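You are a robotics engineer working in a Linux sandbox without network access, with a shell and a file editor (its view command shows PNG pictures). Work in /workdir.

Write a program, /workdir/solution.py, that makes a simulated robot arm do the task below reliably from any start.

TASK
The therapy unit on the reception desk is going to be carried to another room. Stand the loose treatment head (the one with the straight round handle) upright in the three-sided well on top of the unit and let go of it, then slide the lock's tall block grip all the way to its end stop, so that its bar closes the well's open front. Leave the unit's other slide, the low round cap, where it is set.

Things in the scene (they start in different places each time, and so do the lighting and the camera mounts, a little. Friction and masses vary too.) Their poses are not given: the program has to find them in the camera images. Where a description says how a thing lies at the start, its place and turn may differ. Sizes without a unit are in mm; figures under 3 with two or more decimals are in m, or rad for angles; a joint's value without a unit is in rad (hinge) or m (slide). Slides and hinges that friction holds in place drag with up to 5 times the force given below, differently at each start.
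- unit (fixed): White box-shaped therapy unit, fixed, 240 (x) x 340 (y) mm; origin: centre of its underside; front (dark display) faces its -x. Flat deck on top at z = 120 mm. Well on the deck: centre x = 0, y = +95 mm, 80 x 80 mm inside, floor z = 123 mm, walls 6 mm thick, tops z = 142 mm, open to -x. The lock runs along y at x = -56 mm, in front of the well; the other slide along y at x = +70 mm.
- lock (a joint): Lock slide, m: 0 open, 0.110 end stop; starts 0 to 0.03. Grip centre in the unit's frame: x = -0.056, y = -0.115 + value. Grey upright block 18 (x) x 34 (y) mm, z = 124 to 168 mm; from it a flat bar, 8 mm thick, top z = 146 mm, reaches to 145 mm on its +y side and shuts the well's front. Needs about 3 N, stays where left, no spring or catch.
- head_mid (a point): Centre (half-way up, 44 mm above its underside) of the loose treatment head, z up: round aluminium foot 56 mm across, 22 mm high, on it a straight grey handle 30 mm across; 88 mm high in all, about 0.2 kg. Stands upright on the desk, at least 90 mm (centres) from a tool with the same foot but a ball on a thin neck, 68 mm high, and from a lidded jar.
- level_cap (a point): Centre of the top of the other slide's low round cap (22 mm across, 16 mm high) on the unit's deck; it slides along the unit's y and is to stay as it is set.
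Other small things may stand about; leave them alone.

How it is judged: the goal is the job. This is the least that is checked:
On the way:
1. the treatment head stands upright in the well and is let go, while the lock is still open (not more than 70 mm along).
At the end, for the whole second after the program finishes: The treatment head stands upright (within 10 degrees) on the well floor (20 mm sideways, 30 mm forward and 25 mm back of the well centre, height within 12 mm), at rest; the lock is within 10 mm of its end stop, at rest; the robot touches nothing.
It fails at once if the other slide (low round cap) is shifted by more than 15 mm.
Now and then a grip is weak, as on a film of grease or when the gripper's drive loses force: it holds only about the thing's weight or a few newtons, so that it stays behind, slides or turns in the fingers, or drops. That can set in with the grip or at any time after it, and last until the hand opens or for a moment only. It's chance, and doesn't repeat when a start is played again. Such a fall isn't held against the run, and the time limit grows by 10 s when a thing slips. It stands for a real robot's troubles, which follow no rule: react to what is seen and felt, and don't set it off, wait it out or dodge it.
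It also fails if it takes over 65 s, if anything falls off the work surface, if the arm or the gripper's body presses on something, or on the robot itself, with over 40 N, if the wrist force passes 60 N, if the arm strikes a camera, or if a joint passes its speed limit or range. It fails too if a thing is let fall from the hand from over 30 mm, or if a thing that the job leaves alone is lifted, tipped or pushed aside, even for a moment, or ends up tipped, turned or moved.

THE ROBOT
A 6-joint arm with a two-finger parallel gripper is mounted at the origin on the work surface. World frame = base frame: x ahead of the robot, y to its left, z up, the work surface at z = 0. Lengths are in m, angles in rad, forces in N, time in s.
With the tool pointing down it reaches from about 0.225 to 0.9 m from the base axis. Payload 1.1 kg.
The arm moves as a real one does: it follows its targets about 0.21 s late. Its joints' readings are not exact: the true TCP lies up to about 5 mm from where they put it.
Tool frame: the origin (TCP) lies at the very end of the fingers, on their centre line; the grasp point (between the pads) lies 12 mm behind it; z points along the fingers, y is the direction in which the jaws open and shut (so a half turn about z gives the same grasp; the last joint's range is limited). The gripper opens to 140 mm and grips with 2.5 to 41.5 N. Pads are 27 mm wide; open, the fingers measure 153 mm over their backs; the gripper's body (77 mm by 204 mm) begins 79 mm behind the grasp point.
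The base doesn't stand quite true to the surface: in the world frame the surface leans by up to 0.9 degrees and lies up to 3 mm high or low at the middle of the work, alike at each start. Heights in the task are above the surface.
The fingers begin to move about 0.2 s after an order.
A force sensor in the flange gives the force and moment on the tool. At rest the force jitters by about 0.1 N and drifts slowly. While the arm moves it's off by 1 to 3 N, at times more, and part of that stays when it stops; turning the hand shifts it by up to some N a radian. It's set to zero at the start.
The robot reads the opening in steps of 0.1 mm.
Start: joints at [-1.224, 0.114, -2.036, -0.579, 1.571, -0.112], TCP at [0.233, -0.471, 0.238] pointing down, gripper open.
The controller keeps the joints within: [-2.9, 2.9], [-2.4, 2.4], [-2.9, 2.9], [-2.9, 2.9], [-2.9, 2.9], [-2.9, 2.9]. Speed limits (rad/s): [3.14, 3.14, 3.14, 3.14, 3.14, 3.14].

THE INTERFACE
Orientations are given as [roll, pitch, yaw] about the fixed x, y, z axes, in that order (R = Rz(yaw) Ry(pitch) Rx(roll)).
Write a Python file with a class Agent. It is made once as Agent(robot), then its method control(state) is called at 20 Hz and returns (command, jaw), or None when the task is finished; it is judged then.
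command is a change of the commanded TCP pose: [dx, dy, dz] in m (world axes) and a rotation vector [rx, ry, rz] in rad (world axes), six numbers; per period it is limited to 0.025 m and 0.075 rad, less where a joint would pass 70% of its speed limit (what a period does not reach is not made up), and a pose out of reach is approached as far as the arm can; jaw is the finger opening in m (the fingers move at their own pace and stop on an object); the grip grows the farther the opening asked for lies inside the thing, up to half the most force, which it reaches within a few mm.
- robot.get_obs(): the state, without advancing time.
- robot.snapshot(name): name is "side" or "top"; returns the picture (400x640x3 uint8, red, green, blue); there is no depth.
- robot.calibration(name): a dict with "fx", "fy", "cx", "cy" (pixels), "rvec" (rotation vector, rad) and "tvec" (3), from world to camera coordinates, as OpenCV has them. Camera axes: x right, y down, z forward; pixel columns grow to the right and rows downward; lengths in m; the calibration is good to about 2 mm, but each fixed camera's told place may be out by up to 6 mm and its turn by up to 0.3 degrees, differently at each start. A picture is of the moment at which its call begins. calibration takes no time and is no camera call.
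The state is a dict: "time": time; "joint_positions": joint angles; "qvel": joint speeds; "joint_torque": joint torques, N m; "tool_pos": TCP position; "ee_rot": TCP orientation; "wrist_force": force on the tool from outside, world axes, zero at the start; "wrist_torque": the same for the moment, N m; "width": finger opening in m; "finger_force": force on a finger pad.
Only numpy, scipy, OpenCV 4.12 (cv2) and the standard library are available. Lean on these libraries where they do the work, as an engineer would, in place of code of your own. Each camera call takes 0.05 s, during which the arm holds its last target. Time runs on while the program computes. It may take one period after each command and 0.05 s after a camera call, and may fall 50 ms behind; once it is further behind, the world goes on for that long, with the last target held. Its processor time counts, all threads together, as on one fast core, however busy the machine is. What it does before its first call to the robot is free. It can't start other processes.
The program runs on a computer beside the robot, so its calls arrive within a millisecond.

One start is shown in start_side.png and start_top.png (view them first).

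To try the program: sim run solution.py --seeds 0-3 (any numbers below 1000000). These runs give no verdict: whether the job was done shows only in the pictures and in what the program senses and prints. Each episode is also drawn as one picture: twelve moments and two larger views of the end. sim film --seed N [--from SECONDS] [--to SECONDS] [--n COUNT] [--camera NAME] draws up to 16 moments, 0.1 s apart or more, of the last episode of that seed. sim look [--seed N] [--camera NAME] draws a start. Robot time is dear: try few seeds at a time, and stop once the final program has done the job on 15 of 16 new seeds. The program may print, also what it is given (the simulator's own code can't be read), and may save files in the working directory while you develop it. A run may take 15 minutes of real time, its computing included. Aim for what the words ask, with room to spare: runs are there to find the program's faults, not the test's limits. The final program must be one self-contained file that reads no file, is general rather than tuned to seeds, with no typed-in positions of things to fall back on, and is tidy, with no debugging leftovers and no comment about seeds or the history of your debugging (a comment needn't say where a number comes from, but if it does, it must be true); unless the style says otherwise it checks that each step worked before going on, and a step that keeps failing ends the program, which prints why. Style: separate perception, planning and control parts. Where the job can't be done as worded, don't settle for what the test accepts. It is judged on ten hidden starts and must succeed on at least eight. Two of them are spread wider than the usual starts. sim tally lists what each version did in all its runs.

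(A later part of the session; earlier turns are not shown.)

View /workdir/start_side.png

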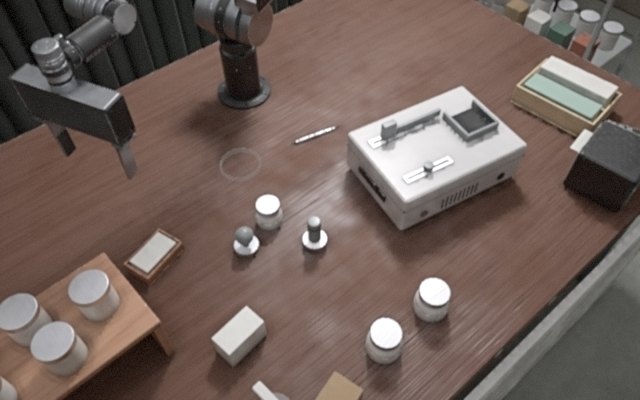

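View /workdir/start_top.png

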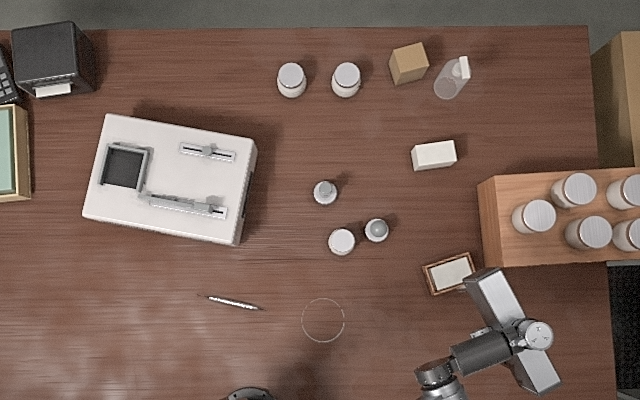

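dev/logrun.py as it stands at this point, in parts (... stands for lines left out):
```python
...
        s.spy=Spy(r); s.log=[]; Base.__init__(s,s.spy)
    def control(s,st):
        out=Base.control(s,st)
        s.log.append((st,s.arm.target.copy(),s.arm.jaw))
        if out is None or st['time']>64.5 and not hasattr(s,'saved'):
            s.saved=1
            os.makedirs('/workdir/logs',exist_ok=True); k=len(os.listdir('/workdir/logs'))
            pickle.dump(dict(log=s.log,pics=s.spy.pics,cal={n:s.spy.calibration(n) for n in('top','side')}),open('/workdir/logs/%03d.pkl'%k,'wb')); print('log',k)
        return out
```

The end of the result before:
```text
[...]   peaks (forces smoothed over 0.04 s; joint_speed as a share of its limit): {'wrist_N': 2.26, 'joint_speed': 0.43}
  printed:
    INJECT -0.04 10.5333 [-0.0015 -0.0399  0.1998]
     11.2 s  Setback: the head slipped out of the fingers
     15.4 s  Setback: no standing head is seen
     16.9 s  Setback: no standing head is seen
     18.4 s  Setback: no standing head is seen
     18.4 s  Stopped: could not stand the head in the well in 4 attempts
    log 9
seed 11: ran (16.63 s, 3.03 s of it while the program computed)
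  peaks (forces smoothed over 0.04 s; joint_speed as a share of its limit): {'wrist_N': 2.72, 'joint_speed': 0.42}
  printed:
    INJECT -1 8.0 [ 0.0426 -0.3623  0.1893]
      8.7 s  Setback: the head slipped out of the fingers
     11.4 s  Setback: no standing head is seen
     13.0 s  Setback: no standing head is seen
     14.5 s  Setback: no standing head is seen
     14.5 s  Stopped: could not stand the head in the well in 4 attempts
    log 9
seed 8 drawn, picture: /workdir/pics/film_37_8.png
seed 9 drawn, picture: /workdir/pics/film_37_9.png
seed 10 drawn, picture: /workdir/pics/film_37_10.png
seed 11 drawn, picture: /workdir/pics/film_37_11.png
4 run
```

```bash
cd /workdir; python3 -c "
import cv2,numpy as np
cv2.imwrite('pics/z.png',np.vstack([cv2.imread(f'pics/film_37_{k}.png')[675:] for k in range(8,12)]))"; sim film --seed 8 --from 7.7 --to 9.2 --n 16;  sim film --seed 10 --from 10.5 --to 12 --n 16
```

View /workdir/pics/z.png

```text
picture: /workdir/pics/part_0_8.png
picture: /workdir/pics/part_1_10.png
```

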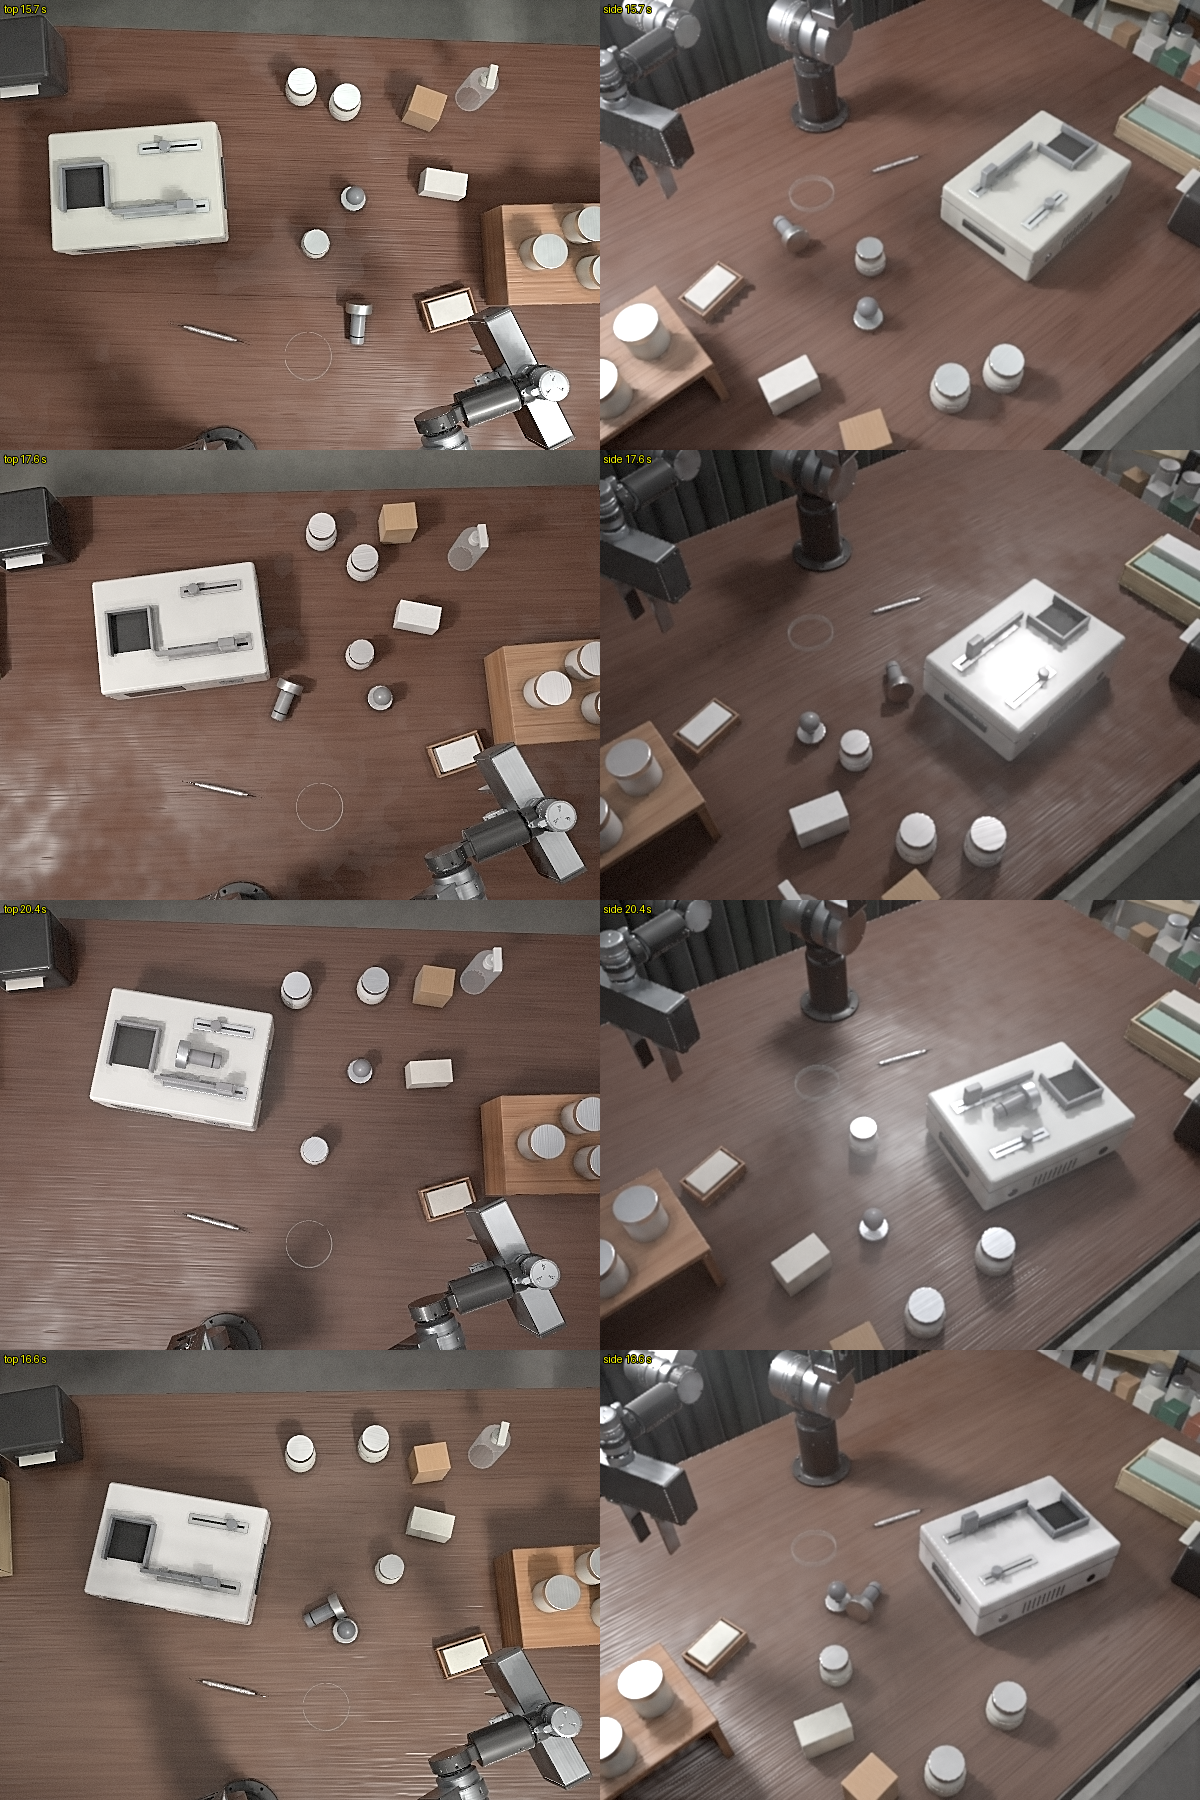

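View /workdir/pics/part_0_8.png

```bash
cd /workdir; python3 dev/plot.py 8 7.5 8.7 1; python3 - <<'E'
import pickle,numpy as np,glob
from scipy.spatial.transform import Rotation as Ro
np.set_printoptions(precision=3,suppress=True)
d=pickle.load(open('logs/000.pkl','rb'))
for st,_,_ in d['log'][::45]: print(st['joint_positions'],st['tool_pos'],st['ee_rot'])
E
```

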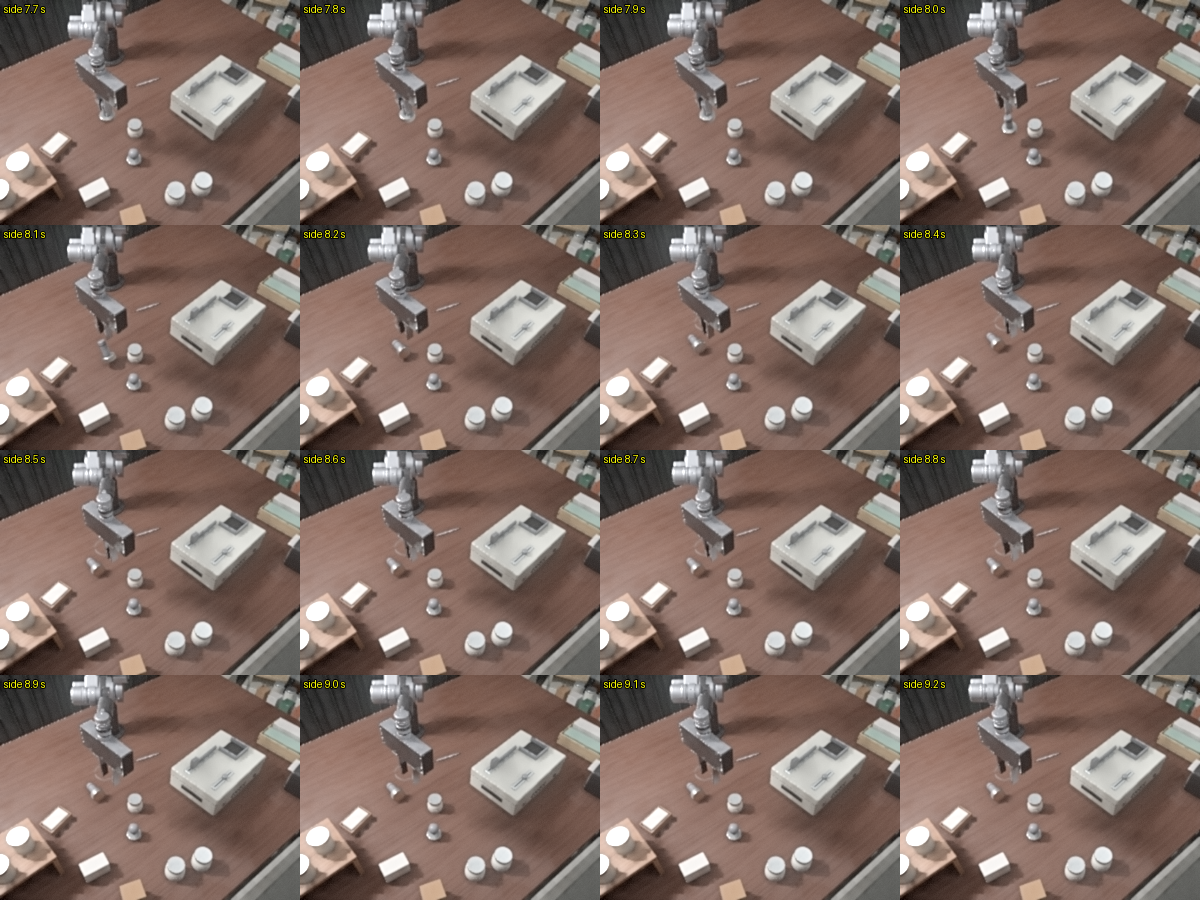

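```text
7.52 [ 435.1 -284.7  168.3] [-1.   1.3 31.8] F [-1.3  2.2 -1.1] w 29.5 j 15 ff 20.7
7.57 [ 435.1 -284.7  176.9] [-1.   1.3 24.4] F [-1.5  2.7 -1.4] w 29.5 j 15 ff 20.7
7.62 [ 435.1 -284.7  184.3] [-1.   1.3 16.9] F [-1.8  1.8 -1.8] w 29.5 j 15 ff 20.7
7.67 [ 435.1 -284.7  190.4] [-1.   1.3 10.8] F [-1.9  2.  -1.6] w 29.5 j 15 ff 20.7
7.72 [ 435.1 -284.7  195. ] [-1.   1.3  6.3] F [-2.2  2.7 -1.5] w 29.5 j 15 ff 20.7
7.77 [ 434.9 -284.6  197.9] [-0.9  1.2  3.4] F [-1.4  2.7 -1.7] w 29.5 j 15 ff 20.7
7.82 [ 434.7 -284.4  199.4] [-0.6  1.   1.9] F [-1.2  1.9 -1.4] w 29.5 j 15 ff 20.7
7.87 [ 434.4 -284.1  200. ] [0.1 1.6 1.2] F [-1.4  2.  -2. ] w 29.5 j 15 ff 20.7
8.02 [ 434.6 -284.3  201.6] [ 1.1  4.1 -0.3] F [-1.4  1.9  0.1] w 32.8 j 15 ff 0.0
8.07 [ 434.6 -284.2  201.6] [ 3.2  7.8 -0.4] F [-1.3  1.6 -0.1] w 33.0 j 15 ff 0.0
8.12 [ 434.6 -283.9  201.7] [ 5.8 12.6 -0.4] F [-2.1  1.4 -0.1] w 33.0 j 15 ff 0.0
8.17 [ 435.1 -283.   201.8] [ 8.7 18.1 -0.6] F [-2.   1.   0.1] w 33.0 j 15 ff 0.0
8.22 [ 436.2 -281.3  202. ] [11.6 23.8 -0.8] F [-2.5  0.7 -0.1] w 33.0 j 15 ff 0.0
8.27 [ 438.  -278.5  202.3] [14.3 29.5 -1.1] F [-1.7  1.3 -0.3] w 28.2 j 15 ff 0.0
8.32 [ 440.5 -274.6  202.7] [ 0.  11.6  0. ] F [-1.9  1.5  0.4] w 20.4 j 15 ff 0.0
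8.37 [ 443.3 -269.3  202.7] [-2.8  6.3  1.4] F [-1.6  2.4 -0.7] w 16.8 j 58 ff 0.0
8.52 [ 444.2 -262.1  203. ] [-3.7 -0.9  4.7] F [-1.7  2.3 -0.1] w 15.1 j 58 ff 0.0
8.57 [ 443.4 -262.   203.3] [-2.9 -1.   9.5] F [-2.   1.5 -0.3] w 15.0 j 58 ff 0.0
8.62 [ 442.6 -262.2  203.9] [-2.1 -0.8 14.9] F [-1.1  1.5  0.4] w 15.0 j 58 ff 0.0
8.67 [ 441.5 -262.1  204.8] [-1.  -0.9 19.9] F [-1.3  2.1 -1. ] w 15.0 j 58 ff 0.0
[-1.224  0.114 -2.037 -0.578  1.571 -0.112] [ 0.232 -0.47   0.238] [-3.141  0.002 -1.112]
[-0.568  0.25  -2.156 -0.835  1.569  1.204] [ 0.467 -0.229  0.154] [ 3.14  -0.002 -1.772]
[-0.574  0.51  -2.237 -1.175  1.569  1.198] [ 0.463 -0.23   0.043] [ 3.141 -0.002 -1.772]
[-0.574  0.193 -2.136 -0.762  1.569  1.198] [ 0.464 -0.231  0.18 ] [-3.139 -0.003 -1.772]
[-0.125  0.232 -2.    -0.661  1.569  1.647] [ 0.557 -0.011  0.204] [ 3.141 -0.002 -1.772]
[ 0.234  0.392 -1.814 -0.634  1.569  2.006] [0.596 0.202 0.19 ] [ 3.141 -0.002 -1.771]
[ 0.234  0.429 -1.839 -0.696  1.569  2.005] [0.596 0.202 0.165] [ 3.141 -0.002 -1.771]
[-0.214  0.028 -2.126 -0.586  1.569  0.508] [ 0.485 -0.046  0.24 ] [ 3.141 -0.003 -0.722]
[-0.141  0.071 -2.107 -0.613  1.571  0.059] [ 0.502 -0.012  0.232] [-3.141 -0.005 -0.2  ]
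[-0.098  0.236 -2.202 -0.87   1.57   0.102] [0.506 0.009 0.148] [ 3.141 -0.003 -0.201]
[ 0.037  0.271 -2.15  -0.852  1.563  0.24 ] [0.519 0.076 0.148] [ 3.135 -0.003 -0.203]
[ 0.057  0.279 -2.138 -0.846  1.57   0.258] [0.522 0.088 0.148] [ 3.141 -0.    -0.201]
[-0.445 -0.025 -2.192 -0.597  1.571 -0.242] [ 0.438 -0.144  0.236] [ 3.141 -0.001 -0.204]
```

```bash
cd /workdir; cp solution.py dev/v1.py; cat > solution.py <<'E'
"""Stand the treatment head in the therapy unit's well, then slide the lock shut.

Perception fits the known shapes to image edges in both cameras, planning turns
the poses into hand poses and routes, control moves the arm under force guards,
and the Agent runs the steps and checks each of them.  Units: m, rad, N, s.
"""
from collections import namedtuple

import cv2
import numpy as np
from scipy import ndimage
from scipy.spatial.transform import Rotation

cv2.setNumThreads(1)

X, Y, UP = np.eye(3)

# The unit, in its own frame.
UNIT_HALF = np.array([0.120, 0.170])
DECK_Z = 0.120
WELL = np.array([0.0, 0.095, 0.123])        # centre of the well's floor
WELL_HALF, WALL, WALL_TOP = 0.040, 0.006, 0.142
LOCK_X, LOCK_Y0, LOCK_TRAVEL = -0.056, -0.115, 0.110
BLOCK_HALF, BLOCK_Z = np.array([0.009, 0.017]), (0.124, 0.168)
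BAR_HALF, BAR_REACH, BAR_TOP = 0.004, 0.145, 0.146

# The treatment head and the ball tool.
FOOT_R, FOOT_H = 0.028, 0.022
HANDLE_R, HEAD_H = 0.015, 0.088
BALL_R, BALL_TOOL_H = 0.019, 0.068

# The hand, in a frame at the grasp point with z from the finger tips to the body.
TIP = 0.012
FINGER_HALF = np.array([0.0135, 0.00325])
BODY_HALF, BODY_Z = np.array([0.021, 0.102]), (0.079, 0.182)    # width and top as the pictures show them
PLATE_HALF = np.array([0.021, 0.096])                           # the bright plate on top of the body


class Setback(Exception):
    """A step went wrong and may be tried again."""


class Failure(Exception):
    """The job cannot go on."""


def unit_vector(v):
    return v / np.linalg.norm(v, axis=-1, keepdims=True)


def about(axis, angle):
    return Rotation.from_rotvec(axis * angle)


class Frame(namedtuple("Frame", "origin rotation")):
    def world(self, local):
        return np.asarray(local, float) @ self.rotation.as_matrix().T + self.origin

    def local(self, world):
        return (np.asarray(world, float) - self.origin) @ self.rotation.as_matrix()


# ------------------------------------------------------------------ perception

EDGE_STEP = 0.003


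def segment(a, b):
    """Points along a straight edge, with their tangents."""
    n = max(2, round(np.linalg.norm(b - a) / EDGE_STEP))
    points = a + np.outer((np.arange(n) + 0.5) / n, b - a)
    return points, np.tile(unit_vector(b - a), (n, 1))


def circle(centre, axis, radius):
    """Points along a round edge, with their tangents."""
    n = round(2 * np.pi * radius / EDGE_STEP)
    first = unit_vector(np.cross(axis, np.eye(3)[np.argmin(np.abs(axis))]))
    spokes = about(axis, np.arange(n)[:, None] * 2 * np.pi / n).apply(first)
    return centre + radius * spokes, np.cross(axis, spokes)


def rectangle(frame, half, z):
    """The -x, -y, +x and +y edges of a rectangle about a frame's z axis."""
    corners = frame.world([[a * half[0], b * half[1], z] for a, b in ((-1, -1), (1, -1), (1, 1), (-1, 1))])
    return [segment(corners[i - 1], corners[i]) for i in range(4)]


def join(edges):
    return tuple(np.vstack(part) for part in zip(*edges))


class Box:
    def __init__(self, frame, xy, half, z):
        self.frame, self.half, self.z = Frame(frame.world([*xy, 0]), frame.rotation), np.array(half), z

    def edges(self, eye=None):
        posts = [segment(*self.frame.world([[a * self.half[0], b * self.half[1], z] for z in self.z]))
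                 for a in (-1, 1) for b in (-1, 1)]
        return posts + [edge for z in self.z for edge in rectangle(self.frame, self.half, z)]

    def contains(self, points):
        p = self.frame.local(points)
        return (np.abs(p[..., :2]) < self.half).all(-1) & (p[..., 2] > self.z[0]) & (p[..., 2] < self.z[1])


class Cylinder:
    def __init__(self, base, axis, radius, length):
        self.base, self.axis, self.radius, self.length = base, axis, radius, length

    def edges(self, eye):
        ends = np.array([self.base, self.base + self.length * self.axis])
        side = 1.01 * self.radius * unit_vector(np.cross(self.axis, eye - self.base))
        return [circle(end, self.axis, self.radius) for end in ends] + [segment(*(ends + s)) for s in (side, -side)]

    def contains(self, points):
        offset = points - self.base
        along = offset @ self.axis
        return (along > 0) & (along < self.length) & ((offset ** 2).sum(-1) - along ** 2 < self.radius ** 2)


class Ball:
    def __init__(self, centre, radius):
        self.centre, self.radius = centre, radius

    def edges(self, eye):
        return [circle(self.centre, unit_vector(eye - self.centre), 1.01 * self.radius)]

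    def contains(self, points):
        return np.linalg.norm(points - self.centre, axis=-1) < self.radius


def head_shape(base, axis=UP):
    return [Cylinder(base, axis, FOOT_R, FOOT_H),
            Cylinder(base + FOOT_H * axis, axis, HANDLE_R, HEAD_H - FOOT_H)]


def ball_tool_shape(base):
    return [Cylinder(base, UP, FOOT_R, FOOT_H), Ball(base + (BALL_TOOL_H - BALL_R) * UP, BALL_R)]


def well_shape(unit):
    """The well's floor, then its three walls."""
    offset, z = WELL_HALF + WALL / 2, (DECK_Z, WALL_TOP)
    return [Box(unit, WELL[:2], [WELL_HALF, WELL_HALF], (DECK_Z, WELL[2])),
            Box(unit, WELL[:2] + [offset, 0], [WALL / 2, WELL_HALF + WALL], z),
            Box(unit, WELL[:2] + [0, offset], [WELL_HALF + WALL, WALL / 2], z),
            Box(unit, WELL[:2] - [0, offset], [WELL_HALF + WALL, WALL / 2], z)]


def lock_shape(unit, value):
    y = LOCK_Y0 + value
    return [Box(unit, [LOCK_X, y], BLOCK_HALF, BLOCK_Z),
            Box(unit, [LOCK_X, y + (BAR_REACH + BLOCK_HALF[1]) / 2],
                [BAR_HALF, (BAR_REACH - BLOCK_HALF[1]) / 2], (BLOCK_Z[0], BAR_TOP))]


def hand_shape(hand, width):
    fingers = [Box(hand, [0, side * (width / 2 + FINGER_HALF[1])], FINGER_HALF, (-TIP, BODY_Z[0]))
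               for side in (-1, 1)]
    return [*fingers, Box(hand, [0, 0], BODY_HALF, BODY_Z)]


def visible_edges(solids, eye, screens=()):
    """Edge points and tangents of the solids that neither they nor the screens hide."""
    points, tangents = join([edge for solid in solids for edge in solid.edges(eye)])
    lines = points[:, None] + unit_vector(eye - points)[:, None] * np.geomspace(0.001, 0.2, 30)[:, None]
    seen = ~np.any([solid.contains(lines).any(1) for solid in [*solids, *screens]], axis=0)
    return points[seen], tangents[seen]


def sample(image, pixels):
    """Bilinear lookup of an (n, m, 2) array of pixel positions."""
    return cv2.remap(image, pixels.astype(np.float32), None, cv2.INTER_LINEAR)


def peaks(grid, values, size, least):
    """The grid points at local maxima of the values, the highest first."""
    found = (values == ndimage.maximum_filter(values, size)) & (values > least)
    return grid[found][np.argsort(-values[found])]


E
python3 - <<'E'
o=open('/workdir/dev/v1.py').read()
mid=o[o.index('class Camera:'):o.index('# Where a shape')]
rest='''# Where a shape's anchor lies, its pixels and scores in the top and side view, and the rays' miss.
Sighting = namedtuple("Sighting", "point pixels scores miss")


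def sight(views, edges_from, anchor, reaches):
    """Fit the edges that `edges_from(eye)` gives in each view, and triangulate the anchor."""
    scores, pixels = zip(*[view.match(edges_from(view.camera.eye), anchor, reach)
                           for view, reach in zip(views, reaches)])
    point, miss = triangulate([view.camera for view in views], pixels)
    return Sighting(point, pixels, np.array(scores), miss)


def guess_unit(top):
    """Rough frame of the unit: the best fit of a white deck with a dark well, at any turn."""
    cell, half = 0.006, 36
    grid, plan = top.plan(np.exp(top.light), DECK_Z, cell)
    steps = np.arange(-half, half + 1) * cell
    patch = np.dstack(np.meshgrid(steps, steps, indexing="ij"))
    fits = []
    for yaw in np.radians(np.arange(-180, 180, 4)):
        p = patch @ about(UP, yaw).as_matrix()[:2, :2]
        template = (np.abs(p) < UNIT_HALF).all(-1) & ~(np.abs(p - WELL[:2]) < WELL_HALF + WALL).all(-1)
        scores = cv2.matchTemplate(plan, template.astype(np.float32), cv2.TM_CCOEFF)
        _, score, _, (column, row) = cv2.minMaxLoc(scores)
        fits.append((score / template.std(), Frame(grid[row + half, column + half] * [1, 1, 0], about(UP, yaw))))
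    return max(fits, key=lambda fit: fit[0])[1]


def sight_well(views, unit):
    """Fit the well's edges and the deck's rounded rim about a supposed frame of the unit."""
    rim = rectangle(unit, UNIT_HALF - 0.002, DECK_Z - 0.001)
    return sight(views, lambda eye: join([visible_edges(well_shape(unit), eye), *rim]), unit.world(WELL), (5, 12))


def sight_head(views, base, reaches, axis=UP, screens=()):
    return sight(views, lambda eye: visible_edges(head_shape(base, axis), eye, screens), base, reaches)


def round_things(top, z):
    """Places on the desk at height z where the top view shows a pale disc as wide as the foot."""
    cell = 0.002
    steps = np.arange(-20, 21) * cell
    radius = np.hypot(*np.meshgrid(steps, steps))
    disc, ring = radius < FOOT_R, (radius > FOOT_R + 0.002) & (radius < FOOT_R + 0.011)
    grid, plan = top.plan(0.2 * top.light - top.redness, z + FOOT_H, cell)
    contrast = cv2.filter2D(plan, -1, disc / disc.sum() - ring / ring.sum())
    return peaks(grid, contrast, 21, 0.04) - FOOT_H * UP


def changed_places(top, earlier, unit):
    """Places on the desk or the deck where two top views differ by something of the head's size."""
    change = cv2.GaussianBlur(np.abs(top.light - earlier.light) + 2 * np.abs(top.redness - earlier.redness), (0, 0), 8)
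    places = []
    for z, on_deck in ((0, False), (DECK_Z, True)):
        found = peaks(*top.plan(change, unit.origin[2] + z + FOOT_R, 0.004), 15, 0.1) - FOOT_R * UP
        inside = (np.abs(unit.local(found)[:, :2]) < UNIT_HALF).all(1)
        places += list(found[inside == on_deck][:3])
    return places


def fit_lying_head(views, place):
    """Sighting and axis of the best fit of a head lying about a place."""
    def axis(heading, pitch):
        return Rotation.from_euler("yz", [-pitch, heading], degrees=True).apply(X)

    def fit(middle, angles, reaches):
        return sight_head(views, middle - HEAD_H / 2 * axis(*angles), reaches, axis(*angles))

    def best(middle, options, reaches):
        head, angles = max(((fit(middle, a, reaches), a) for a in options), key=lambda pair: pair[0].scores.sum())
        return head, angles, head.point + HEAD_H / 2 * axis(*angles)

    _, (heading, _), middle = best(place + FOOT_R * UP, [(h, -5) for h in range(0, 360, 15)], (12, 12))
    _, (heading, _), middle = best(middle, [(heading + h, -5) for h in range(-9, 10, 3)], (4, 4))
    head, angles, _ = best(middle, [(heading + h, p) for h in (-2, 0, 2) for p in range(-18, 10, 3)], (3, 3))
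    return head, axis(*angles)


class Vision:
    """Finds the things in the two fixed cameras and keeps the cameras aligned with the arm."""

    def __init__(self, robot):
        self.robot = robot
        self.cameras = [Camera(robot.calibration(name)) for name in ("top", "side")]
        self.views = self.first_top = self.well_pixels = self.unit_rotation = None
        self.aligned = False

    def look(self):
        side, top = self.robot.snapshot("side"), self.robot.snapshot("top")
        self.views = [View(picture, camera) for picture, camera in zip((top, side), self.cameras)]

    def locate(self, pixels):
        return triangulate(self.cameras, pixels)[0]

    @property
    def unit(self):
        return Frame(self.locate(self.well_pixels) - self.unit_rotation.apply(WELL), self.unit_rotation)

    def align_to_hand(self, hand):
        """Take out the local error between each camera and the arm's readings, if the hand's top is seen."""
        body_ends = rectangle(hand, BODY_HALF, BODY_Z[1])[1::2]
        points, tangents = join(rectangle(hand, PLATE_HALF, BODY_Z[1]) + body_ends)
        clear_of_wrist = np.abs(hand.local(points)[:, 1]) > 0.04
        centre = hand.world(BODY_Z[1] * UP)
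        plate = sight(self.views, lambda eye: (points[clear_of_wrist], tangents[clear_of_wrist]), centre, (11, 11))
        if plate.scores.min() > 0.38 and plate.miss < 0.02:
            for camera, pixel in zip(self.cameras, plate.pixels):
                camera.align(centre, pixel)
            self.aligned = True

    def find_unit(self):
        """Whether the unit is found; its pose and the top view are kept."""
        guess = guess_unit(self.views[0])
        turns = [about(UP, yaw) * guess.rotation for yaw in np.radians(np.arange(-4, 4.1, 0.5))]
        well, turn = max(((sight_well(self.views, Frame(guess.origin, turn)), turn) for turn in turns),
                         key=lambda pair: pair[0].scores.sum())
        self.well_pixels, self.unit_rotation, self.first_top = well.pixels, turn, self.views[0]
        return well.scores.min() > 0.35 and well.miss < 0.025

    def find_standing_head(self):
        """Sighting of the head standing on the desk or the deck, or None."""
        top, side = self.views
        fits = [sight_head(self.views, base, (4, 10)) for base in round_things(top, self.unit.origin[2])[:25]]
        fits += [sight_head(self.views, base, (12, 12)) for base in changed_places(top, self.first_top, self.unit)]
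        for head in sorted(fits, key=lambda head: -head.scores.sum()):
            if head.scores.min() > 0.35 and head.scores.mean() > 0.45:
                as_ball, _ = side.match(visible_edges(ball_tool_shape(head.point), side.camera.eye), head.point, 6)
                if head.scores[1] > as_ball:
                    return head
        return None

    def find_lying_head(self):
        """Sighting and axis of the head lying where the scene has changed, or None."""
        fits = [fit_lying_head(self.views, place) for place in changed_places(self.views[0], self.first_top, self.unit)]
        fits = [(head, axis) for head, axis in fits if head.scores.min() > 0.3 and head.scores.mean() > 0.4]
        return max(fits, key=lambda fit: fit[0].scores.sum(), default=None)

    def head_is_stowed(self):
        """Whether the head stands upright on the well's floor, clear of the bar's path."""
        unit = self.unit
        head = sight_head(self.views, unit.world(WELL), (9, 9), screens=well_shape(unit)[1:])
        x, y, z = unit.local(head.point) - WELL
        seen = head.scores.min() > 0.33 and head.scores.mean() > 0.42
        return seen and -0.022 < x < 0.016 and abs(y) < 0.016 and abs(z) < 0.008

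    def held_depth(self, hand, depths):
        """Which of the depths below the grasp point the held head's underside is at, by the side view."""
        side, middle = self.views[1], np.median(depths)
        foot, handle = head_shape(hand.origin - middle * UP)
        points, tangents = visible_edges([foot], side.camera.eye, [handle, *hand_shape(hand, 2 * HANDLE_R)])
        sideways = [(column, 0) for column in range(-3, 4)]
        scores = [side.edge_score((points + (middle - depth) * UP, tangents), sideways).max() for depth in depths]
        return depths[np.argmax(scores)]

    def held_base(self, hand, depth):
        """The held head's base: by sight if both cameras see it, else straight below the grasp point."""
        below = hand.origin - depth * UP
        head = sight_head(self.views, below, (5, 5), screens=hand_shape(hand, 2 * HANDLE_R))
        return head.point if head.scores.min() > 0.3 and head.miss < 0.007 else below

    def lock_value(self):
        """How far along the lock is, from the block's top and the edges that cross its travel."""
        unit, values = self.unit, np.arange(-0.01, LOCK_TRAVEL + 0.011, 0.001)
        travel, scores = unit.rotation.apply(Y), 0
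        for view, pixel in zip(self.views, self.well_pixels):
            points, tangents = visible_edges(lock_shape(unit, LOCK_TRAVEL / 2), view.camera.eye)
            keep = (np.abs(tangents @ travel) < 0.5) | (unit.local(points)[:, 2] > BAR_TOP + 0.002)
            at_zero, shift = points[keep] - LOCK_TRAVEL / 2 * travel, [pixel - view.camera.project(unit.world(WELL))]
            scores += np.ravel([view.edge_score((at_zero + value * travel, tangents[keep]), shift) for value in values])
        return values[scores.argmax()]


# -------------------------------------------------------------------- planning
# Hand poses are frames at the grasp point; with no rotation the hand points down, its jaws along y.

GRASP_DEPTH = 0.050         # from the grasp point to the held head's underside
OPENING = 0.058
NARROW_OPENING = 0.046      # about a lying head
TRAVEL_Z = 0.247            # the empty hand passes over everything, the stowed head included
CARRY_Z = 0.162             # the carried head's underside, in the unit's frame
LANE_X = 0.003              # the free strip of deck between the two slides
STOW_POINT = WELL - 0.005 * X       # between the back wall and the bar
PUSH_Z = 0.154
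LEAN = np.radians(45)       # of the hand, as it grips a lying head to roll it upright


def upright_grasp(unit, base):
    """Jaws along the unit's x: the body lies alongside the unit, and the cameras see under it."""
    return Frame(base + GRASP_DEPTH * UP, unit.rotation * about(UP, -np.pi / 2))


def lying_grasp(unit, base, axis):
    """A grasp from above on a lying head's handle, and the turn that then points the handle along the unit's -y.

    Of the two equal grasps it takes the one that keeps the last joint in range through that turn,
    and it tips the hand about the handle as far as the body needs to clear the unit.
    """
    heading = unit.rotation.inv().apply(axis)
    turn = np.arctan2(-heading[0], -heading[1])
    level = unit.rotation * about(UP, np.copysign(np.pi / 2, turn) - turn)
    housing = Box(unit, [0, 0], UNIT_HALF + 0.005, (0, DECK_Z + 0.005))
    for tip in np.radians([0, 10, -10, 18, -18, 26, -26]):
        hand = Frame(base + GRASP_DEPTH * axis + 0.002 * UP, about(axis, tip) * level)
        points, _ = join([edge for part in hand_shape(hand, NARROW_OPENING) for edge in part.edges()])
        if not housing.contains(points).any():
            return hand, about(UP, turn) * level
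    raise Failure("the head lies too close to the unit to be gripped")


def carry_point(unit, local_xy, depth=GRASP_DEPTH):
    """The grasp point that holds the head at the carrying height over a place in the unit's frame."""
    return unit.world([*local_xy[:2], CARRY_Z + depth])


def lane_entry(unit, point):
    """Where a head carried from `point` joins the lane, in the unit's frame: never across a slide."""
    return [LANE_X, max(unit.local(point)[1], -UNIT_HALF[1] - 0.02)]


def rest_point(unit):
    """A free place in the lane to set the head down on."""
    return unit.world([LANE_X, -0.04, DECK_Z])


def push_point(unit, value, z=PUSH_Z):
    """The grasp point at which the back of the shut fingers touches the block when the lock is at `value`."""
    return unit.world([LOCK_X, LOCK_Y0 + value - BLOCK_HALF[1] - 2 * FINGER_HALF[1], z])


def viewing_point(unit):
    """A place beside the unit from which the arm hides neither the well nor the lock."""
    return unit.world([LOCK_X - 0.04, -UNIT_HALF[1] - 0.13, TRAVEL_Z])


# --------------------------------------------------------------------- control

PERIOD = 0.05
TOOL_TO_HAND = about(X, np.pi)


class Arm:
    """Motions of the hand, as generators that yield one (command, jaw) per period."""

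    def __init__(self, state):
        self.state, self.jaw = state, state["width"]
        self.target = self.hand

    @property
    def hand(self):
        rotation = Rotation.from_euler("xyz", self.state["ee_rot"]) * TOOL_TO_HAND
        return Frame(self.state["tool_pos"] + rotation.apply(TIP * UP), rotation)

    def step(self, point, rotation):
        before, self.target = self.target, Frame(point, rotation)
        shift = self.target.world(-TIP * UP) - before.world(-TIP * UP)
        yield np.r_[shift, (rotation * before.rotation.inv()).as_rotvec()], self.jaw

    def follow(self, poses, stop, settle):
        """One pose a period, then hold; if `stop` comes true, draw the target back to the arm and return False."""
        for pose in [*poses, *poses[-1:] * round(settle / PERIOD)]:
            if stop and stop():
                lag = np.clip(self.hand.origin - self.target.origin, -0.014, 0.014)
                yield from self.step(self.target.origin + lag, self.target.rotation)
                return False
            yield from self.step(*pose)
        return True

    def wait(self, seconds):
        yield from self.follow([self.target], None, seconds - PERIOD)

    def move(self, goal, rotation=None, speed=0.25, stop=None, settle=0.35):
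        """A smooth straight move at a mean speed; False if `stop` cut it short."""
        start, start_rotation = self.target
        swing = np.zeros(3) if rotation is None else (rotation * start_rotation.inv()).as_rotvec()
        distance = np.linalg.norm(goal - start)
        seconds = max(distance / speed, np.linalg.norm(swing) / 0.8, 2.2 * np.sqrt(distance), 0.2)
        u = np.linspace(0, 1, round(seconds / PERIOD) + 1)[1:]
        poses = [(start + s * (goal - start), about(swing, s) * start_rotation) for s in u * u * (3 - 2 * u)]
        return (yield from self.follow(poses, stop, settle))

    def creep(self, goal, speed, stop):
        """A straight move at a steady speed; False if `stop` cut it short."""
        start, rotation = self.target
        steps = max(1, round(np.linalg.norm(goal - start) / speed / PERIOD))
        return (yield from self.follow([(p, rotation) for p in np.linspace(start, goal, steps + 1)[1:]], stop, 0.3))

    def at_height(self, z):
        return np.r_[self.target.origin[:2], z]

    def travel(self, goal, rotation):
        """Up to the travelling height, across, and to the goal."""
        if self.target.origin[2] < TRAVEL_Z - 0.02:
            yield from self.move(self.at_height(TRAVEL_Z), settle=0.1)
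        yield from self.move(np.r_[goal[:2], TRAVEL_Z], rotation, settle=0)
        yield from self.move(goal)

    def set_jaw(self, opening):
        """Order an opening and wait for the fingers to stop."""
        self.jaw = opening
        yield from self.wait(0.35)
        for _ in range(20):
            before = self.state["width"]
            yield from self.wait(0.1)
            if abs(self.state["width"] - before) < 0.0003:
                return

    def pressing(self, direction, limit):
        """A test that the hand presses along `direction` with `limit` more than it does now."""
        tare = np.array(self.state["wrist_force"])
        return lambda: (tare - self.state["wrist_force"]) @ direction > limit


# ------------------------------------------------------------------------ task

ATTEMPTS = 4
GRIP_ORDER = 0.015          # far enough inside the handle for the full grip
FIRM_GRIP = 12.0            # least pad force of a sound grip
SLIP = 0.011                # a slide in the fingers that calls for a new grip
TOUCH = 5.5                 # rise in force that marks a contact
MAX_PUSH = 25.0
STOP_PUSH = 7.0             # rise over the lock's drag that marks its end stop


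class Agent:
    def __init__(self, robot):
        self.vision = Vision(robot)
        self.arm = Arm(robot.get_obs())
        self.home = self.arm.hand
        self.steps = self.run()

    def control(self, state):
        self.arm.state = state
        try:
            return next(self.steps, None)
        except Failure as reason:
            self.say(f"Stopped: {reason}")
            return None

    def say(self, text):
        print(f"{self.arm.state['time']:5.1f} s  {text}")

    def run(self):
        yield from self.insist(self.survey, "find the unit")
        yield from self.insist(self.stow_head, "stand the head in the well")
        yield from self.insist(self.close_lock, "close the lock")
        self.say("Done: the head stands in the well and the lock is at its end stop")

    def insist(self, step, what):
        """Repeat a step until it goes through."""
        for attempt in range(ATTEMPTS):
            try:
                return (yield from step(attempt))
            except Setback as reason:
                self.say(f"Setback: {reason}")
        raise Failure(f"could not {what} in {ATTEMPTS} attempts")

    # The three steps of the job.

    def survey(self, attempt):
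        yield from self.arm.wait(0.1)
        self.vision.look()
        if not self.vision.find_unit():
            raise Setback("the unit is not seen")

    def stow_head(self, attempt):
        arm, vision = self.arm, self.vision
        arm.jaw = OPENING
        if attempt:
            yield from arm.travel(*self.home)
            vision.look()
        if not vision.head_is_stowed():
            if standing := vision.find_standing_head():
                yield from self.fetch_standing(standing)
            elif lying := vision.find_lying_head():
                self.say("The head lies on its side: standing it up")
                yield from self.fetch_lying(*lying)
            else:
                raise Setback("the head is not seen standing or lying")
            yield from self.carry(STOW_POINT, self.measure_depth())
            yield from self.set_in_well()
        yield from self.step_back()
        if not vision.head_is_stowed():
            raise Setback("the head does not stand in the well")

    def close_lock(self, attempt):
        """Push the block along with the shut fingers until the end stop is felt, then check by sight."""
        arm, vision = self.arm, self.vision
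        unit, behind = vision.unit, vision.lock_value() - 0.02
        ahead = unit.rotation.apply(Y)
        arm.jaw = 0.0
        yield from arm.travel(push_point(unit, behind, BLOCK_Z[1] + TIP + 0.015), unit.rotation)
        if (yield from arm.move(push_point(unit, behind), speed=0.04, stop=arm.pressing(-UP, TOUCH), settle=0.2)):
            overload = arm.pressing(ahead, MAX_PUSH)
            if (yield from arm.creep(push_point(unit, max(behind, LOCK_TRAVEL - 0.012)), 0.04, overload)):
                at_stop = arm.pressing(ahead, STOP_PUSH if behind < LOCK_TRAVEL - 0.035 else MAX_PUSH)
                yield from arm.creep(push_point(unit, LOCK_TRAVEL + 0.018), 0.008, lambda: at_stop() or overload())
            yield from arm.move(arm.target.origin - 0.015 * ahead, settle=0.1)
        yield from self.step_back()
        if not vision.head_is_stowed():
            raise Failure("the head no longer stands in the well")
        value = vision.lock_value()
        if value < LOCK_TRAVEL - 0.005:
            raise Setback(f"the lock is only {value * 1000:.0f} mm along")

    # What the hand feels and the cameras see of the grip.

    def head_is_gone(self):
        return self.arm.state["width"] < 2 * HANDLE_R - 0.005

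    def grip_is_weak(self):
        return self.head_is_gone() or self.arm.state["finger_force"] < FIRM_GRIP

    def check_held(self):
        if self.head_is_gone():
            raise Setback("the head slipped out of the fingers")

    def measure_depth(self):
        """How far the held head's underside hangs below the grasp point."""
        self.check_held()
        self.vision.look()
        return self.vision.held_depth(self.arm.hand, np.arange(GRASP_DEPTH - 0.008, HEAD_H + TIP, 0.002))

    def grip_has_failed(self):
        return self.grip_is_weak() or self.measure_depth() > GRASP_DEPTH + SLIP

    # Handling the head.

    def hover(self, point, rotation):
        """Bring the hand to a place above the head and align the cameras with it there."""
        yield from self.arm.travel(point, rotation)
        self.vision.look()
        self.vision.align_to_hand(self.arm.hand)
        if not self.vision.aligned:
            raise Setback("the cameras do not see the hand")

    def grip(self, point):
        """Move the open fingers to either side of the handle and close them."""
        arm = self.arm
        if not (yield from arm.move(point, speed=0.05, stop=arm.pressing(-UP, TOUCH), settle=0.2)):
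            raise Setback("the fingers met something on the way down")
        opening = arm.jaw
        yield from arm.set_jaw(GRIP_ORDER)
        if abs(arm.state["width"] - 2 * HANDLE_R) > 0.003:
            yield from arm.set_jaw(opening)
            raise Setback("the fingers did not close on the handle")

    def lower(self, near, lowest):
        """Lower the held head, quickly to the height `near`, then slowly until it touches."""
        arm = self.arm
        touched = arm.pressing(-UP, TOUCH)

        def stop():
            return touched() or self.head_is_gone()

        if arm.target.origin[2] > near:
            yield from arm.move(arm.at_height(near), speed=0.15, stop=stop, settle=0)
        yield from arm.creep(arm.at_height(lowest), 0.02, stop)

    def pick_up(self, base):
        """Lift the standing head to the carrying height, gripping anew if the grip fails."""
        arm, unit = self.arm, self.vision.unit
        grasp = base + GRASP_DEPTH * UP
        for _ in range(ATTEMPTS):
            yield from self.grip(grasp)
            for goal in (grasp + 2 * SLIP * UP, carry_point(unit, unit.local(base))):
                lifted = yield from arm.move(goal, speed=0.15, stop=self.grip_is_weak, settle=0.25)
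                if not lifted or self.grip_has_failed():
                    break
            else:
                return
            yield from self.put_down(base)
        raise Setback("the grip keeps failing")

    def put_down(self, base):
        """Stand a badly held head on the place below it, and let go."""
        depth = self.measure_depth()
        self.say("The grip is weak: setting the head down to grip it again")
        yield from self.lower(base[2] + depth + 0.012, base[2] + GRASP_DEPTH - 0.004)
        self.check_held()
        yield from self.arm.set_jaw(OPENING)

    def carry(self, local_xy, depth=GRASP_DEPTH):
        """Take the head to above a place in the unit's frame, higher by as much as it hangs lower."""
        arm = self.arm
        goal = carry_point(self.vision.unit, local_xy, max(depth, GRASP_DEPTH))
        for _ in range(ATTEMPTS):
            if goal[2] > arm.target.origin[2] + SLIP / 2:
                yield from arm.move(arm.at_height(goal[2]), speed=0.05, stop=self.head_is_gone, settle=0.1)
            blocked = arm.pressing(unit_vector(goal - arm.hand.origin), TOUCH + 1)
            arrived = yield from arm.move(goal, speed=0.2, stop=lambda: blocked() or self.head_is_gone())
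            self.check_held()
            if arrived:
                return
            self.say("The carried head met something: going higher")
            goal[2] += 0.02
        raise Failure("the way to the well stays blocked")

    def fetch_standing(self, head):
        """Pick the standing head up and bring it to the lane."""
        arm, vision = self.arm, self.vision
        grasp = upright_grasp(vision.unit, vision.locate(head.pixels))
        yield from self.hover(grasp.origin + 0.09 * UP, grasp.rotation)
        unit, base = vision.unit, vision.locate(head.pixels)
        yield from arm.move(base + (HEAD_H + TIP + 0.015) * UP, settle=0.1)
        yield from self.pick_up(base)
        yield from self.carry(lane_entry(unit, base))
        if self.grip_has_failed():
            yield from self.carry(unit.local(rest_point(unit)), self.measure_depth())
            yield from self.put_down(rest_point(unit))
            yield from self.pick_up(rest_point(unit))

    def fetch_lying(self, head, axis):
        """Lay the fallen head in the lane, grip it there with the hand leaning, and roll it upright."""
        arm, vision = self.arm, self.vision
        arm.jaw = NARROW_OPENING
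        grasp, _ = lying_grasp(vision.unit, vision.locate(head.pixels), axis)
        yield from self.hover(grasp.world(0.09 * UP), grasp.rotation)
        unit = vision.unit
        grasp, along_lane = lying_grasp(unit, vision.locate(head.pixels), axis)
        yield from arm.move(grasp.world(0.045 * UP), grasp.rotation, settle=0.1)
        yield from self.grip(grasp.origin)
        yield from arm.move(grasp.world(0.03 * UP), speed=0.1, stop=self.head_is_gone, settle=0)
        yield from arm.move(carry_point(unit, unit.local(grasp.origin)), speed=0.15, stop=self.head_is_gone, settle=0)
        entry = carry_point(unit, lane_entry(unit, grasp.origin))
        yield from arm.move(entry, along_lane, speed=0.2, stop=self.head_is_gone)
        self.check_held()

        rest = rest_point(unit)
        yield from self.carry(unit.local(rest))
        yield from self.lower(rest[2] + FOOT_R + 0.02, rest[2] + HANDLE_R)
        laid = not self.head_is_gone() and arm.hand.origin[2] < rest[2] + FOOT_R + 0.012
        yield from arm.set_jaw(NARROW_OPENING - 0.006)
        if not laid:
            raise Setback("the head turned or slipped in the fingers")

        across = unit.rotation.apply(X)
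        yield from arm.move(arm.target.origin, about(across, LEAN) * along_lane, settle=0.2)
        yield from self.grip(arm.target.origin)
        above = carry_point(unit, unit.local(rest))
        upright = about(across, -np.arccos(axis[2])) * arm.target.rotation
        yield from arm.move(arm.target.origin + 0.025 * UP, speed=0.1, stop=self.head_is_gone, settle=0)
        yield from arm.move(above, upright, stop=self.head_is_gone)

    def set_in_well(self):
        """Centre the head over the well by sight, lower it until it stands, and let go."""
        arm, vision = self.arm, self.vision
        floor, above = vision.unit.world(STOW_POINT), arm.target.origin[2]
        for _ in range(ATTEMPTS):
            depth = self.measure_depth()
            goal = arm.hand.origin + floor - vision.held_base(arm.hand, depth)
            yield from arm.move(np.r_[goal[:2], above], settle=0.1)
            yield from self.lower(above, floor[2] + GRASP_DEPTH - 0.01)
            self.check_held()
            height = arm.hand.origin[2]
            if height < goal[2] + 0.009 or height - self.measure_depth() < floor[2] + 0.009:
                yield from arm.set_jaw(OPENING)
                return
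            self.say("The head met the well's wall: aiming again")
            yield from arm.move(arm.at_height(above), speed=0.05)
        raise Failure("the head does not go down into the well")

    def step_back(self):
        """Go to where the well and the lock can be seen, and look."""
        yield from self.hover(viewing_point(self.vision.unit), self.vision.unit.rotation)
'''
open('/workdir/solution.py','a').write(mid+rest)
E
sed -i "s/k=len(os.listdir('\/workdir\/logs'))/k=100+int(s.spy.calibration('top')['tvec'][0]*1e7)%9000/; s/s.arm.target.copy()/s.arm.target.world(-TIP*UP)/" dev/logrun.py
cat > dev/t6.py <<'E'
import pickle,sys,time
exec(open('solution.py').read())
np.set_printoptions(precision=3,suppress=True,linewidth=200)
class R:
    def __init__(s,d):s.d=d;s.i=0
    def calibration(s,n):return s.d['cal'][n]
    def snapshot(s,n):return [p for m,p,_ in s.d['pics'] if m==n][s.i]
rows=[]
for k in sys.argv[1:]:
    r=R(pickle.load(open('logs/%03d.pkl'%int(k),'rb')));v=Vision(r);v.look();v.find_unit();r.i=-1;v.look();t=time.time()
    print('standing',v.find_standing_head(),time.time()-t)
    for p in changed_places(v.views[0],v.first_top,v.unit):
        t=time.time();h,a=fit_lying_head(v.views,p);print(p,h.point,h.scores,h.miss,a,np.degrees(np.arcsin(a[2])),time.time()-t)
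    h,a=v.find_lying_head();row=[]
    for n,c,px in zip(('top','side'),v.cameras,h.pixels):
        u=px.round();z=cv2.resize(cv2.getRectSubPix(r.snapshot(n)[:,:,::-1].copy(),(101,101),tuple(u)),None,fx=6,fy=6,interpolation=cv2.INTER_CUBIC)
        for q in c.project(visible_edges(head_shape(h.point,a),c.eye)[0])+px-c.project(h.point): cv2.circle(z,tuple(((q-u+50.5)*6-.5).round().astype(int)),1,(0,255,0),-1)
        row.append(z)
    rows.append(np.hstack(row))
cv2.imwrite('pics/z.png',np.vstack(rows))
E
ls logs; python3 dev/t6.py 8 9
```

View /workdir/pics/z.png

```text
000.pkl
001.pkl
002.pkl
003.pkl
004.pkl
005.pkl
006.pkl
007.pkl
008.pkl
009.pkl
standing None 0.24073386192321777
[ 0.432 -0.284  0.002] [ 0.406 -0.284  0.077] [0.188 0.085] 0.015643502950441455 [0.998 0.07  0.   ] 0.0 0.3905925750732422
[ 0.312 -0.276  0.002] [ 0.34  -0.279  0.032] [0.555 0.385] 0.003296939820945963 [-0.988  0.017 -0.156] -9.0 0.41085147857666016
[ 0.292 -0.512  0.002] [ 0.285 -0.511  0.016] [0.417 0.215] 0.009485064177163674 [ 0.944  0.325 -0.052] -3.0000000000000004 0.4322977066040039
standing None 0.2644655704498291
[ 0.424 -0.188 -0.002] [ 0.439 -0.207  0.025] [0.554 0.355] 0.00121593275739704 [-0.452  0.886 -0.105] -6.000000000000001 0.4099082946777344
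[ 0.512 -0.228 -0.002] [ 0.519 -0.301  0.05 ] [0.161 0.14 ] 0.007057184430847926 [-0.069  0.992 -0.105] -6.000000000000001 0.42394447326660156
[ 0.3   -0.5   -0.002] [ 0.327 -0.522  0.003] [0.34  0.339] 0.0035331503680296715 [-0.307  0.946 -0.105] -6.000000000000001 0.4249567985534668
```

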